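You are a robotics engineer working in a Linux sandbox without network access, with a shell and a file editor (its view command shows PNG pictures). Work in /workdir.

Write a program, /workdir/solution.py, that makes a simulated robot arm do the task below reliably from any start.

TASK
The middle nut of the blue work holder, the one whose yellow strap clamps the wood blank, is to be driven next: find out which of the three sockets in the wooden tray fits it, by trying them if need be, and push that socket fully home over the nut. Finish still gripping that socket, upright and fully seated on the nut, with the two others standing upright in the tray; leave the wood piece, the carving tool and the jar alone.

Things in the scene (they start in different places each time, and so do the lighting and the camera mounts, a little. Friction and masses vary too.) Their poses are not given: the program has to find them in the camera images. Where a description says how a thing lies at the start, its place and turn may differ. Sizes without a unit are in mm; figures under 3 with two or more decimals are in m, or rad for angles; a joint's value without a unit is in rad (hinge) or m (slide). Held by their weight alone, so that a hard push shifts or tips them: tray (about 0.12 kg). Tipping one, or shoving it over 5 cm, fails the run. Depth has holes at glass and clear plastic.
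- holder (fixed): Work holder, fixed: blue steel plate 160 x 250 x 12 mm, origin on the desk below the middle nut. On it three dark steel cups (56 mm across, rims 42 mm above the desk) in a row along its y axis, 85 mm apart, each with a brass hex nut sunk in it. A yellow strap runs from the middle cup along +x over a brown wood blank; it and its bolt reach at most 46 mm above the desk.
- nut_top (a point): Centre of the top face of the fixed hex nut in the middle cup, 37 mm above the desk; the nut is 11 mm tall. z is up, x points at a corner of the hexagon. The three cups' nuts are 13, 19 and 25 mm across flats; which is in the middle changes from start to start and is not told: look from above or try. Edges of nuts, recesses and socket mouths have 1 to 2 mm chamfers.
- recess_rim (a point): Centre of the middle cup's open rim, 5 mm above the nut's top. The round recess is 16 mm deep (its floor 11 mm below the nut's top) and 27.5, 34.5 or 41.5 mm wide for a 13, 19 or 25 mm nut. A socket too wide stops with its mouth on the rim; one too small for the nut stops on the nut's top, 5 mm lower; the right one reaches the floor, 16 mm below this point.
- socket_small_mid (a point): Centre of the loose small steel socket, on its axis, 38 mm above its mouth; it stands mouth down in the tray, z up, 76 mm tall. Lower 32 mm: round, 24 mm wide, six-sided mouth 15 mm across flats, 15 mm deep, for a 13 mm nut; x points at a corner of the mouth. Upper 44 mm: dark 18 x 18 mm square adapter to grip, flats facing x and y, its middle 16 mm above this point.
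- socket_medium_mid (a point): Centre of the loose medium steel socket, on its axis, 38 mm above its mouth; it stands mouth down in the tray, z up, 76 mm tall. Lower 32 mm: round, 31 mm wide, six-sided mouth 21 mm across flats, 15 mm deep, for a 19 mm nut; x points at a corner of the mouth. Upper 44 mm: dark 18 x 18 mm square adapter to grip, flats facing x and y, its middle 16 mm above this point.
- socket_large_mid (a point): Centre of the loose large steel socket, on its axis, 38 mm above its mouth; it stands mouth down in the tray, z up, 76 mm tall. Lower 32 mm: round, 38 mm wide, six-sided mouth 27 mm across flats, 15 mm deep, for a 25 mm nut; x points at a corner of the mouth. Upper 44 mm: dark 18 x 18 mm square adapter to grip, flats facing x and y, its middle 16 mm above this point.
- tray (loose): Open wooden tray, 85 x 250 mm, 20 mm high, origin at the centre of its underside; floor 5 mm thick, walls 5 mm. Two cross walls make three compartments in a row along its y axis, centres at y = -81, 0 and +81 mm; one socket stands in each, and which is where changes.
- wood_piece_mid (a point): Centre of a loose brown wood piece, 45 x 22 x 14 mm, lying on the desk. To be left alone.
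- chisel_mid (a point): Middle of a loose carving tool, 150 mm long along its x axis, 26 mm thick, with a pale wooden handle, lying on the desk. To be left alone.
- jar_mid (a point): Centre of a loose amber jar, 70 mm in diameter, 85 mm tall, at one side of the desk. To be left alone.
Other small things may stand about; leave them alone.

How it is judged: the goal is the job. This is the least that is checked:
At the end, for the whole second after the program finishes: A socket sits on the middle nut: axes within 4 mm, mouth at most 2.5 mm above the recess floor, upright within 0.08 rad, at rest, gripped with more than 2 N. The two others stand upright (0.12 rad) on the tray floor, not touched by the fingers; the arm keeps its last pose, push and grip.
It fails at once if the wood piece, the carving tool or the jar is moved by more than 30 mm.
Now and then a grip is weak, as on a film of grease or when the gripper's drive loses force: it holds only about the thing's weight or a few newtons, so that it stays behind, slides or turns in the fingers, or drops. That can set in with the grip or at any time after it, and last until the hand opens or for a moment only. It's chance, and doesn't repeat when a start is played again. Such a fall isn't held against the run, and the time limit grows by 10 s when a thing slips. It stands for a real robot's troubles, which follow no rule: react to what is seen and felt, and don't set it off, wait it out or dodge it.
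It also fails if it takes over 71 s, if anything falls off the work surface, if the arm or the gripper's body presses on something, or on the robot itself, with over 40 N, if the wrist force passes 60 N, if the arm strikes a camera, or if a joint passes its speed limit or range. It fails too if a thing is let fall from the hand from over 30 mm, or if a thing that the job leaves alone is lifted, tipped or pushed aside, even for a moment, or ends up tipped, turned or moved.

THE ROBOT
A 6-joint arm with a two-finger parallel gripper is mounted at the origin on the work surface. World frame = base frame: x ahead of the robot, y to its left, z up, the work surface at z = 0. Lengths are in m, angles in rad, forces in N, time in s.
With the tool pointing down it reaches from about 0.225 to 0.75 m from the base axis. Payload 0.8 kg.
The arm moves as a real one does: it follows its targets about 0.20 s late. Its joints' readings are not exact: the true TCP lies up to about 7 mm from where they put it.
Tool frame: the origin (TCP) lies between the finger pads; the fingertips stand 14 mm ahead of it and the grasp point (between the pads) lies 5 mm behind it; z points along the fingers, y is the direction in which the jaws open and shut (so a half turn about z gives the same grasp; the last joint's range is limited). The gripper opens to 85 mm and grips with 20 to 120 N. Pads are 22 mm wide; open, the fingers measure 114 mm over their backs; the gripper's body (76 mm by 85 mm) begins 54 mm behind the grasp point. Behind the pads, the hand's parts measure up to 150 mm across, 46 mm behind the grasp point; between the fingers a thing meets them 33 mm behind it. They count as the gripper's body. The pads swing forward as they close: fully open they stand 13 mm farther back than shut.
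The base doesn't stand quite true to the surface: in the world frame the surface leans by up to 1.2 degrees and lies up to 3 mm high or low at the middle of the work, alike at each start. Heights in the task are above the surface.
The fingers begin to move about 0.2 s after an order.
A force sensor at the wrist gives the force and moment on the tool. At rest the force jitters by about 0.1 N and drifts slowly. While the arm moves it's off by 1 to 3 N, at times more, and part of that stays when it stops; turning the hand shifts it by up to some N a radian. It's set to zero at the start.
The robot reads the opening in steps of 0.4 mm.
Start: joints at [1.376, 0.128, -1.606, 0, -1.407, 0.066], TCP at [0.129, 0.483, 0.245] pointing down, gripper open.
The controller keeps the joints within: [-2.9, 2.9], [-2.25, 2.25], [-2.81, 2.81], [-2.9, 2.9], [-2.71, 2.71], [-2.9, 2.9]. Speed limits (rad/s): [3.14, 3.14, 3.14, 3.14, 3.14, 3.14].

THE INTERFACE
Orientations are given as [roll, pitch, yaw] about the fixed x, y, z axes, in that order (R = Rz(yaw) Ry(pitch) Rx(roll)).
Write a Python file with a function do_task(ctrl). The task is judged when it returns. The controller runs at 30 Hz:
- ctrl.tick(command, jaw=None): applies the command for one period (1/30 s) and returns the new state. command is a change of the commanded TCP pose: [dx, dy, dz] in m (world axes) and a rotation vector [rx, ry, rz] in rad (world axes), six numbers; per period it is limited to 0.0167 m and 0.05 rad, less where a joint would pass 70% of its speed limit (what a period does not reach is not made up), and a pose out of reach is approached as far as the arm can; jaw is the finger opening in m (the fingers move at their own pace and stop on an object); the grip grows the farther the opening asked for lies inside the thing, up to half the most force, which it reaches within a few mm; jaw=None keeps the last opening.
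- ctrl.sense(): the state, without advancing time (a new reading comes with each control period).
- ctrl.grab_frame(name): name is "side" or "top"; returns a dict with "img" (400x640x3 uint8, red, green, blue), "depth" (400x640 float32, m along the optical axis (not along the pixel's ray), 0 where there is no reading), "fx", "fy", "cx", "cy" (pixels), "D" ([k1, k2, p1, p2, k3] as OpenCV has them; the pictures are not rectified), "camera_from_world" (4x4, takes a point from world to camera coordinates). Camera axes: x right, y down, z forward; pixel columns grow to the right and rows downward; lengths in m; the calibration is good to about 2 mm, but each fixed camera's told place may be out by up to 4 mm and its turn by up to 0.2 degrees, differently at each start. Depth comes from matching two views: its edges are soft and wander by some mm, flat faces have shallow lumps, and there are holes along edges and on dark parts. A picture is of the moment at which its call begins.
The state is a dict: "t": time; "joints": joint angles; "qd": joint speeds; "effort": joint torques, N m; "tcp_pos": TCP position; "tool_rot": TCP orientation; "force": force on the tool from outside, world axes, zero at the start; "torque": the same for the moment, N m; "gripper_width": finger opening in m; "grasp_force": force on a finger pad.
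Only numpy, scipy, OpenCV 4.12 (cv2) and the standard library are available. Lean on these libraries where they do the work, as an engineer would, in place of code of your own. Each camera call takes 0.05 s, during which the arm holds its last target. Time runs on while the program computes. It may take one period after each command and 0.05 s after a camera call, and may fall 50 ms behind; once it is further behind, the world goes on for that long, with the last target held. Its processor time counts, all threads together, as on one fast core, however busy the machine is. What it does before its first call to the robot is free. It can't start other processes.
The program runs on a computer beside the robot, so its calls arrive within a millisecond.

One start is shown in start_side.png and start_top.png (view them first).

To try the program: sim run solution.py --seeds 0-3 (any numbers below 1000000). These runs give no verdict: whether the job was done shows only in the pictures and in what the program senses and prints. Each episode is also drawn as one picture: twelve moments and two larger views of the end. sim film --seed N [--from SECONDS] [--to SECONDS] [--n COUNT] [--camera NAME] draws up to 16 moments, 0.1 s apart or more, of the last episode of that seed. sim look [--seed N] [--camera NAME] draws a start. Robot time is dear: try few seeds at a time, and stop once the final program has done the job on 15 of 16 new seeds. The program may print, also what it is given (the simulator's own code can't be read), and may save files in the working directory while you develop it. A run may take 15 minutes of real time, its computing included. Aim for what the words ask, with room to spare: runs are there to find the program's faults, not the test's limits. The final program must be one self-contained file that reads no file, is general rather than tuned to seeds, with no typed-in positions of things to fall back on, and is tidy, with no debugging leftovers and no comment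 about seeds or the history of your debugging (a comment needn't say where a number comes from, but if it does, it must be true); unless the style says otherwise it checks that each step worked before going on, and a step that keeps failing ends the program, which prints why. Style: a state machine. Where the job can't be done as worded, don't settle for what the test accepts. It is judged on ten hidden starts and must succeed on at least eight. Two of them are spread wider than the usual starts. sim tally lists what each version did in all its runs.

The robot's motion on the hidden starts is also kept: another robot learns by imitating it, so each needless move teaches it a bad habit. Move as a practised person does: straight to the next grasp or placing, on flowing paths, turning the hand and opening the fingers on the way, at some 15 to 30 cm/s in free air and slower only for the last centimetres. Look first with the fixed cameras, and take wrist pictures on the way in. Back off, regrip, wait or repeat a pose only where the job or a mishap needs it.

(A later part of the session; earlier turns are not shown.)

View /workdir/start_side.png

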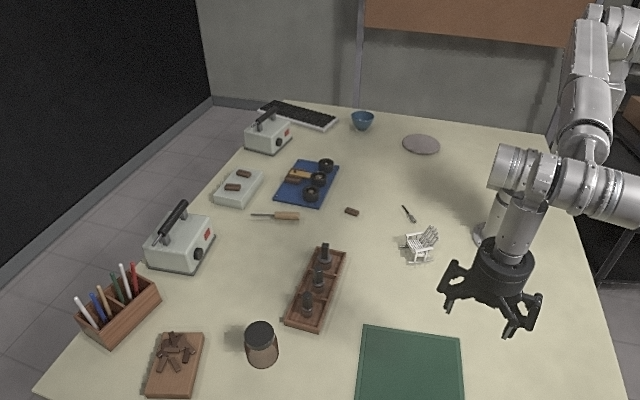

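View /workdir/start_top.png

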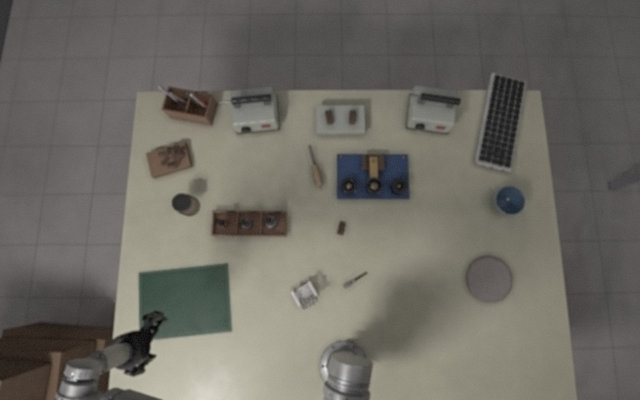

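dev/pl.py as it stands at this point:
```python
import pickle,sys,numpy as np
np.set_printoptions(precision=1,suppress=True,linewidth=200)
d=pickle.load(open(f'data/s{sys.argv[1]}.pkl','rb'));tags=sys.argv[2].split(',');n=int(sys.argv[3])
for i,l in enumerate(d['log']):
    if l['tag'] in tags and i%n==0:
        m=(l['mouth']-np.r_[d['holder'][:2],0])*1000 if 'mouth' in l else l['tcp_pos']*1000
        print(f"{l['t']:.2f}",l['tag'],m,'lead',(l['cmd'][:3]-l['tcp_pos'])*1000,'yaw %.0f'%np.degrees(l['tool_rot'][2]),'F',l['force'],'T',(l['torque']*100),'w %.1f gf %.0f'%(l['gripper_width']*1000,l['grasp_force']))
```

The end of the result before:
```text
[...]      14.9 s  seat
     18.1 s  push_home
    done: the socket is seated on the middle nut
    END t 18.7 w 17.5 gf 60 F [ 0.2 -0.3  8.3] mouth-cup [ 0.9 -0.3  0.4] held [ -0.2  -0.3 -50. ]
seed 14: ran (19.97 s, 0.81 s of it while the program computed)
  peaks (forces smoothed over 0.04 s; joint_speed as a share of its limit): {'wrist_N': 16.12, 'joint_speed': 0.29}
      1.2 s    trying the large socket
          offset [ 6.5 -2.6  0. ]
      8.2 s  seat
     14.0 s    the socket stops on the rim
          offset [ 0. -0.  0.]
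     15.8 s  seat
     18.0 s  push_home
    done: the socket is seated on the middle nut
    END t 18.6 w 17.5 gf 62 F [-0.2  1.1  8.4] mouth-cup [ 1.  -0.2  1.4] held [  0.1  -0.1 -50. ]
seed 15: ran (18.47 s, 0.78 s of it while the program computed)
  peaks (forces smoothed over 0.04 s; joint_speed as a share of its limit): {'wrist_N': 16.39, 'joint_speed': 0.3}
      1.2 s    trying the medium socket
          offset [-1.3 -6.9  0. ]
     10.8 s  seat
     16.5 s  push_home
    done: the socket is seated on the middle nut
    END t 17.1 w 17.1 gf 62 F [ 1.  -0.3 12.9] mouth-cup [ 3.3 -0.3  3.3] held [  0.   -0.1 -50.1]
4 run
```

```bash
cd /workdir; python3 dev/pl.py 13 grip,carry 1 | cut -c1-125 | head -45 | tail -34;echo; python3 dev/pl.py 14 seat 6 | cut -c1-125 | head -30;echo; python3 dev/pl.py 15 seat,push_home 6 | cut -c1-125; grep -A45 "^seed 15: ran" /tmp/out.txt | grep sight | tail -9
```

```text
5.13 grip [582.1 161.9  52. ] lead [-0.4 -0.4 -1. ] yaw 71 F [-0.1  0.3  3.3] T [-3.3 15.6  1. ] w 17.5 gf 59
5.17 grip [582.1 161.8  52. ] lead [-0.4 -0.3 -1. ] yaw 71 F [0.3 0.5 4.5] T [ 4.3 13.   0.7] w 17.5 gf 59
5.20 grip [582.1 161.8  52. ] lead [-0.4 -0.3 -1. ] yaw 71 F [0.1 0.4 4.5] T [ 5.6 10.2  0.4] w 17.5 gf 59
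5.23 carry [114.3 477.1   5. ] lead [-0.4 -0.3 -0.9] yaw 71 F [0.  0.3 4.5] T [ 2.9 11.8  0.7] w 17.5 gf 59
5.27 carry [114.3 477.1   5. ] lead [-0.4 -0.3 -0.3] yaw 71 F [-0.   0.4  4.2] T [ 2.7 11.5  0.1] w 17.5 gf 59
5.30 carry [114.3 477.1   5. ] lead [-0.4 -0.3  1.1] yaw 71 F [0.1 0.4 4.3] T [ 3.5 10.2  0.9] w 17.5 gf 59
5.33 carry [114.3 477.1   5. ] lead [-0.4 -0.4  3.7] yaw 71 F [-0.3  0.5  3.3] T [ 5.2 14.4  2. ] w 17.1 gf 68
5.37 carry [114.3 477.2   5. ] lead [-0.4 -0.4  7.6] yaw 71 F [0.1 0.3 2.7] T [0.5 5.5 2.2] w 17.5 gf 61
5.40 carry [114.3 477.2   5. ] lead [-0.3 -0.3 12.7] yaw 71 F [ 0.7  0.3 -0.2] T [ 4.1 -8.  -0.3] w 17.8 gf 18
5.43 carry [114.2 477.1   4.9] lead [ 0.1 -0.2 18.4] yaw 71 F [-0.   0.6 -1.1] T [ 0.9 -3.9  0.3] w 17.8 gf 7
5.47 carry [113.8 477.    5.2] lead [ 0.7  0.  23.8] yaw 71 F [ 0.2  1.3 -1.5] T [-0.7 -3.7  0.2] w 17.8 gf 5
5.50 carry [113.2 476.8   6.1] lead [ 1.4  0.2 28.3] yaw 71 F [-0.1  0.5 -0.8] T [-0.4 -1.7  1.2] w 17.8 gf 4
5.53 carry [112.6 476.6   8.1] lead [ 1.7  0.3 31.6] yaw 71 F [ 0.1 -0.  -0.4] T [-2.5 -3.7  1.4] w 17.8 gf 4
5.57 carry [112.3 476.5  11.3] lead [ 1.6  0.3 33.8] yaw 71 F [ 0.1  0.1 -0.7] T [1.7 5.5 2. ] w 17.8 gf 3
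5.60 carry [112.3 476.5  15.6] lead [ 1.4  0.2 35.1] yaw 71 F [-0.2  1.2 -0.4] T [ 3.9 11.4  1.1] w 17.8 gf 3
5.63 carry [112.5 476.6  20.8] lead [ 1.   0.1 35.8] yaw 71 F [-1.3  1.3 -1. ] T [4.5 6.2 1.3] w 17.8 gf 2
5.67 carry [112.9 476.8  26.6] lead [ 0.6 -0.1 36.1] yaw 71 F [-0.4  0.3 -1. ] T [ 2.6  5.7 -1.8] w 17.8 gf 2
5.70 carry [113.3 477.   32.8] lead [ 0.1 -0.6 36.2] yaw 71 F [ 0.3  0.4 -1. ] T [1.8 3.1 0.2] w 17.8 gf 3
5.73 carry [113.7 477.1  39.1] lead [-0.4 -1.7 35.7] yaw 71 F [ 0.7 -0.6 -0.9] T [ 0.7 -0.7  2. ] w 16.3 gf 0
5.77 carry [114.  477.2  45.5] lead [-1.1 -3.7 34.4] yaw 71 F [ 1.2  0.2 -1.3] T [ 1.  -0.5 -0.1] w 11.3 gf 0
11.03 grip [111.  477.3   9.8] lead [ 0.1  0.2 -4.3] yaw 66 F [-0.   1.  -0.6] T [-1.  -0.1 -0.6] w 43.8 gf 0
11.06 grip [110.9 477.3   8.3] lead [ 0.1  0.2 -3.1] yaw 66 F [0.2 1.  0. ] T [1.  1.4 1.3] w 43.8 gf 0
11.09 grip [110.9 477.3   7.1] lead [ 0.   0.2 -2.4] yaw 66 F [-0.1  0.6  0.1] T [1.  1.3 1.7] w 43.8 gf 0
11.12 grip [111.  477.3   6.4] lead [-0.   0.2 -1.8] yaw 66 F [ 0.2  0.2 -0.1] T [ 1.5 -0.9 -0.8] w 43.8 gf 0
11.16 grip [111.1 477.3   5.8] lead [-0.1  0.1 -1.5] yaw 66 F [ 0.3  0.2 -0.2] T [0.5 0.  0.9] w 43.8 gf 0
11.19 grip [111.2 477.3   5.5] lead [-0.2  0.1 -1.3] yaw 66 F [ 0.4  0.2 -0. ] T [ 1.9 -0.2  1.1] w 43.8 gf 0
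11.22 grip [111.3 477.4   5.3] lead [-0.3  0.1 -1.2] yaw 66 F [0.4 0.3 0.2] T [1.1 0.5 1.3] w 40.4 gf 0
11.26 grip [111.3 477.4   5.2] lead [-0.3 -0.  -1.1] yaw 66 F [0.3 0.5 0.2] T [-0.1  0.2 -0.7] w 35.7 gf 0
11.29 grip [111.4 477.5   5.1] lead [-0.3 -0.1 -1. ] yaw 66 F [0.4 0.4 0. ] T [-0.2 -0.1 -0.6] w 30.7 gf 0
11.32 grip [111.4 477.5   5. ] lead [-0.3 -0.1 -1. ] yaw 66 F [0.2 0.4 0.1] T [0.2 1.8 0.5] w 25.6 gf 0
11.36 grip [111.4 477.6   5. ] lead [-0.4 -0.1 -0.9] yaw 66 F [ 0.5 -0.2  0.6] T [-5.3 -7.4 -0.8] w 20.6 gf 0
11.39 grip [111.4 477.6   4.9] lead [-0.4 -0.2 -1. ] yaw 66 F [-0.  -0.1  2.7] T [-7.6 10.8  0.1] w 17.5 gf 60
11.43 grip [111.4 477.7   5. ] lead [-0.4 -0.2 -1. ] yaw 66 F [ 0.4 -0.1  4.1] T [-8.4  5.7  1.6] w 17.5 gf 60
11.46 grip [111.4 477.7   5. ] lead [-0.4 -0.2 -1. ] yaw 66 F [ 0.1 -0.3  4.1] T [-8.7  2.7 -1. ] w 17.5 gf 60

8.39 seat [ 6.4 -2.1 53.5] lead [ 0.2 -0.5 -2. ] yaw 120 F [-0.7 -0.1 -3.3] T [1.7 0.8 0.2] w 17.5 gf 60
8.59 seat [ 6.9 -2.3 51.5] lead [-0.4 -0.3 -2.6] yaw 120 F [-0.   0.2 -3.1] T [ 1.6 -0.3 -0.7] w 17.5 gf 60
8.79 seat [ 6.7 -2.2 49.3] lead [-0.2 -0.4 -2.6] yaw 120 F [-0.   0.1 -2.8] T [ 2.   0.9 -0.7] w 17.5 gf 60
8.99 seat [ 6.7 -2.3 47.1] lead [-0.1 -0.3 -2.6] yaw 120 F [ 0.3  0.3 -3.3] T [2.3 0.9 0. ] w 17.5 gf 60
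9.19 seat [ 6.6 -2.4 44.8] lead [-0.1 -0.3 -2.6] yaw 120 F [ 0.1  0.3 -3.1] T [ 1.8  1.5 -0.4] w 17.5 gf 60
9.39 seat [ 6.8 -2.5 43.4] lead [-0.6 -0.1 -3. ] yaw 120 F [-1.8  0.6  5.5] T [15.9 17.6  1.5] w 17.5 gf 61
9.59 seat [ 7.7 -3.  43.3] lead [-2.7 -0.3 -3. ] yaw 120 F [-1.3  1.2  7.9] T [26.   6.   0.4] w 17.5 gf 61
9.79 seat [ 7.7 -3.5 43.2] lead [-4.5 -0.4 -3. ] yaw 120 F [ 0.5  2.6 10. ] T [ 56.6 -40.4   4.7] w 17.5 gf 62
9.99 seat [ 6.8 -4.2 43.2] lead [-5.  -0.1 -3. ] yaw 120 F [1.9 1.1 8.2] T [ 17.9 -67.8   2.2] w 17.5 gf 62
10.19 seat [ 5.3 -4.9 43.1] lead [-5.   0.3 -3. ] yaw 120 F [2.1 0.8 7.9] T [  3.6 -67.9   4.2] w 17.5 gf 61
10.39 seat [ 3.7 -5.3 43.1] lead [-5.   0.7 -3. ] yaw 120 F [2.2 0.4 8. ] T [-10.7 -63.3   5. ] w 17.5 gf 62
10.59 seat [ 2.1 -5.5 43.1] lead [-4.9  0.9 -3. ] yaw 120 F [2.6 0.1 8.4] T [-19.1 -60.6   3.2] w 17.5 gf 62
10.79 seat [ 0.6 -5.5 43.1] lead [-4.8  1.2 -3. ] yaw 120 F [ 2.5 -0.   8.2] T [-23.7 -54.7   2.9] w 17.5 gf 62
10.99 seat [-1.  -5.3 43.1] lead [-4.4  2.  -3. ] yaw 120 F [ 2.7 -0.1  8.3] T [-35.9 -48.3   2. ] w 17.5 gf 62
11.19 seat [-2.3 -4.9 43.1] lead [-3.6  3.  -3. ] yaw 120 F [ 2.4 -0.7  8.1] T [-39.9 -48.1   3.1] w 17.5 gf 62
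11.39 seat [-3.2 -4.4 43.1] lead [-3.6  3.4 -3. ] yaw 120 F [ 1.8 -1.2  8.3] T [-47.9 -38.3   2.4] w 17.5 gf 62
11.59 seat [-4.2 -3.5 43.1] lead [-3.6  3.5 -3. ] yaw 120 F [ 2.4 -1.4  8.2] T [-51.  -32.    5.7] w 17.5 gf 61
11.79 seat [-5.1 -2.6 43.2] lead [-2.5  3.1 -3. ] yaw 120 F [ 2.  -2.5  8.1] T [-62.2 -29.9   4.8] w 17.5 gf 61
11.99 seat [-5.2 -2.2 43.2] lead [-2.   3.2 -3. ] yaw 116 F [ 2.1 -2.2  8.7] T [-56.2 -35.4   5.5] w 17.5 gf 61
12.19 seat [-5.1 -1.9 43.2] lead [-2.2  2.8 -3. ] yaw 113 F [ 2.2 -1.5  7.3] T [-57.4 -35.    4.7] w 17.5 gf 61
12.39 seat [-5.  -1.7 43.2] lead [-2.3  3.8 -3. ] yaw 110 F [ 1.1 -2.   7.3] T [-63.7 -19.4   4.1] w 17.5 gf 61
12.59 seat [-4.9 -1.  43.1] lead [-2.3  2.8 -3. ] yaw 109 F [ 2.5 -2.   7.4] T [-63.3 -38.4   3.3] w 17.5 gf 61
12.79 seat [-4.3  0.  42.7] lead [-3.   1.1 -3. ] yaw 104 F [4.8 0.2 2.7] T [ -18.5 -101.3    4.6] w 17.5 gf 61
12.99 seat [-4.1 -0.  42.6] lead [-3.8  1.6 -3. ] yaw 102 F [5.5 0.1 4.3] T [ -17.7 -121.4    4.5] w 17.5 gf 61
13.19 seat [-4.1 -0.  42.5] lead [-4.5  1.6 -3. ] yaw 102 F [6.4 0.1 6.2] T [  -5.4 -136.3    3.9] w 17.5 gf 61
13.39 seat [-4.2  0.  42.5] lead [-4.9  1.2 -3. ] yaw 102 F [ 7.1 -0.4  5.7] T [ -17.5 -158.3    6.3] w 17.5 gf 61
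13.59 seat [-4.3  0.1 42.5] lead [-5.1  0.6 -3. ] yaw 102 F [ 7.9 -0.1  5.1] T [ -12.6 -173.8    5.3] w 17.5 gf 61
13.79 seat [-4.4  0.2 42.5] lead [-5.2 -0.1 -3. ] yaw 103 F [8.2 0.8 5.3] T [   4.9 -175.6    3.6] w 17.5 gf 61
13.99 seat [-4.4  0.2 42.5] lead [-5.2 -0.8 -3. ] yaw 103 F [8.4 2.1 6.5] T [  38.4 -179.8    2.1] w 17.5 gf 61
15.94 seat [ 0.3  0.3 48.9] lead [-0.3 -0.3 -2.8] yaw 103 F [-0.5  0.2 -2.8] T [2.2 2.  0.6] w 17.5 gf 60

10.81 seat [-1.4 -5.7 54.6] lead [-0.1 -1.2 -4.4] yaw 113 F [ 0.1  0.2 -1.6] T [ 2.4  1.4 -0.3] w 17.1 gf 60
11.01 seat [-1.6 -6.5 49.9] lead [-0.1 -0.6 -2.8] yaw 113 F [-0.4  0.3 -1.5] T [ 1.9  1.1 -0.3] w 17.1 gf 60
11.21 seat [-1.4 -6.6 48. ] lead [-0.2 -0.4 -2.6] yaw 113 F [-0.3  0.3 -0.9] T [2.7 1.5 0.8] w 17.1 gf 60
11.41 seat [-1.5 -6.8 45.8] lead [-0.1 -0.3 -2.6] yaw 113 F [-0.1 -0.3 -1.6] T [ 3.  -0.3  0.1] w 17.1 gf 60
11.61 seat [-1.  -6.6 45.3] lead [-0.7 -0.3 -3. ] yaw 113 F [-1.8 -0.6  7.1] T [-23.4  37.2  -2.6] w 17.1 gf 61
11.81 seat [-0.8 -6.5 45.2] lead [-1.   1.3 -3. ] yaw 113 F [-2.6 -1.1 10.1] T [-28.3  52.5  -2.7] w 17.1 gf 61
12.01 seat [-0.1 -6.1 45.2] lead [-2.   2.4 -3. ] yaw 112 F [-2.  -2.  10.3] T [-57.1  37.6  -2.8] w 17.1 gf 61
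12.21 seat [ 0.3 -5.4 45.2] lead [-3.2  2.9 -3. ] yaw 112 F [-0.4 -2.9  9.5] T [-67.1  -1.4  -0.4] w 17.1 gf 61
12.41 seat [-0.1 -4.3 45.1] lead [-3.8  2.8 -3. ] yaw 112 F [ 0.7 -1.9  6.8] T [-45.4 -18.9  -1.2] w 17.1 gf 61
12.61 seat [-2.3 -1.5 43.1] lead [-2.   0.5 -2.7] yaw 113 F [1.7 1.5 1.5] T [ 32.1 -47.8   3.5] w 17.1 gf 60
12.81 seat [-3.2 -0.3 41. ] lead [-0.9 -0.1 -2.7] yaw 113 F [ 4.9  2.2 -0.5] T [  50.6 -112.8    2.4] w 17.1 gf 60
13.01 seat [-3.1 -0.1 38.8] lead [-0.1  0.2 -2.6] yaw 113 F [4.1 2.  3.3] T [  48.9 -104.1    2.5] w 17.1 gf 60
13.21 seat [-2.4  0.2 37.6] lead [-0.1  0.1 -2.8] yaw 113 F [4.1 1.1 5.7] T [  32.4 -102.7    4. ] w 17.1 gf 60
13.41 seat [-1.7  0.6 35.9] lead [ 0.  -0.1 -2.3] yaw 113 F [5.8 2.  0.6] T [  44.  -144.6    2.6] w 17.1 gf 60
13.61 seat [-1.3  0.8 33.1] lead [ 0.9 -0.  -2.6] yaw 113 F [4.3 0.5 3. ] T [  16.2 -109.5    5.5] w 17.1 gf 60
13.81 seat [-1.1  0.9 30.8] lead [ 1.3 -0.1 -2.6] yaw 113 F [ 1.5 -1.3  5.7] T [-18.1 -39.6   4.8] w 17.1 gf 61
14.01 seat [-0.9  1.  29.2] lead [ 1.3 -0.3 -3. ] yaw 113 F [-4.  -1.9 12.8] T [-62.3  68.1  -2.1] w 17.1 gf 62
14.21 seat [-0.9  1.  29.2] lead [ 0.4 -0.8 -3. ] yaw 113 F [-4.3 -2.8 14.3] T [-70.2  73.2  15.3] w 17.1 gf 62
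14.41 seat [-0.7  1.1 29.2] lead [-0.5 -1.4 -3. ] yaw 108 F [-1.9 -2.5 15.4] T [-70.7  45.   17.4] w 17.1 gf 62
14.61 seat [-0.5  1.1 29.2] lead [-1.  -1.7 -3. ] yaw 102 F [ 0.5 -1.1 13.7] T [-38.3 -13.3  10.7] w 17.1 gf 62
14.81 seat [-0.2  1.  29.3] lead [-1.2 -1.8 -3. ] yaw 96 F [ 2.6  0.2 13.1] T [-14.6 -45.5   4.4] w 17.1 gf 61
15.01 seat [ 0.1  1.  29.3] lead [-1.  -1.8 -3. ] yaw 90 F [ 3.3  0.7 12.9] T [ -3.8 -62.4   5.2] w 17.1 gf 62
15.21 seat [ 0.2  0.8 29.3] lead [-0.5 -1.6 -3. ] yaw 84 F [ 2.3 -0.2 11.2] T [-11.8 -36.1   1.6] w 17.1 gf 61
15.41 seat [ 0.3  0.6 29.3] lead [-0.3 -1.3 -3. ] yaw 77 F [ 1.3 -0.5 13.4] T [-25.2 -15.1   2.7] w 17.1 gf 61
15.61 seat [ 0.7  0.5 29.3] lead [-0.6 -1.3 -3. ] yaw 71 F [ 2.4  0.4 11.8] T [-13.1 -53.9   3.2] w 17.1 gf 61
15.81 seat [ 1.4  0.5 29.4] lead [-0.7 -1.3 -3. ] yaw 65 F [ 4.   1.  10.7] T [ -2.5 -82.    5.4] w 17.1 gf 61
16.01 seat [ 2.1  0.5 29.4] lead [-0.6 -1.1 -3. ] yaw 58 F [ 2.1 -2.1 11.6] T [-19.4 -55.6   8.7] w 17.1 gf 61
16.21 seat [ 2.5  0.3 29.4] lead [-0.6 -1.1 -3. ] yaw 52 F [ 2.4 -0.6 11.6] T [-33.  -35.6  17.7] w 17.1 gf 61
16.41 seat [ 2.8  0.1 29.4] lead [-0.5 -1.  -3. ] yaw 46 F [ 1.7 -0.8 11.9] T [-37.7 -26.4  16.5] w 17.1 gf 61
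16.61 push_home [ 3.2 -0.2 29.3] lead [-0.7 -0.8 -4. ] yaw 40 F [ 0.8 -2.  13.7] T [-47.1  -4.8   7.9] w 17.1 gf 62
16.81 push_home [ 3.3 -0.3 29.3] lead [-0.7 -1.1 -4. ] yaw 38 F [-0.1 -2.1 15.8] T [-48.1  18.7   6.5] w 17.1 gf 62
17.01 push_home [ 3.3 -0.3 29.3] lead [-0.6 -1.4 -2. ] yaw 39 F [ 0.5 -0.6 13.9] T [-19.2   7.2 -15.3] w 17.1 gf 62
          sight 5.46-5.71 togo [  0.5   2.3 -57.4] err [-1.5 -3.3  0.8] roll 8 rng [0.5]
          sight 9.34-9.76 togo [  0.8 124.7  -0.7] err [-0.1 -0.9  3.8] roll 8 rng [-1.8]
          sight held [ 0.3  0.2 -0. ] -1.9
          sight 9.82-10.01 togo [  0.6  14.  -51.5] err [ 0.4 -0.1  3.5] roll 11 rng [-2.3]
          sight held [ 0.3  0.2 -0. ] -1.2
          sight 10.07-10.26 togo [ -1.7  -2.1 -53.3] err [0.8 0.3 2.7] roll 10 rng [-0.9]
          sight held [ 0.3  0.2 -0. ] -0.7
          sight 10.32-10.57 togo [ -2.9  -3.1 -39.3] err [1.1 0.5 3. ] roll 8 rng [-2.5]
          sight held [ 0.5  0.3 -0. ] -1.6
```

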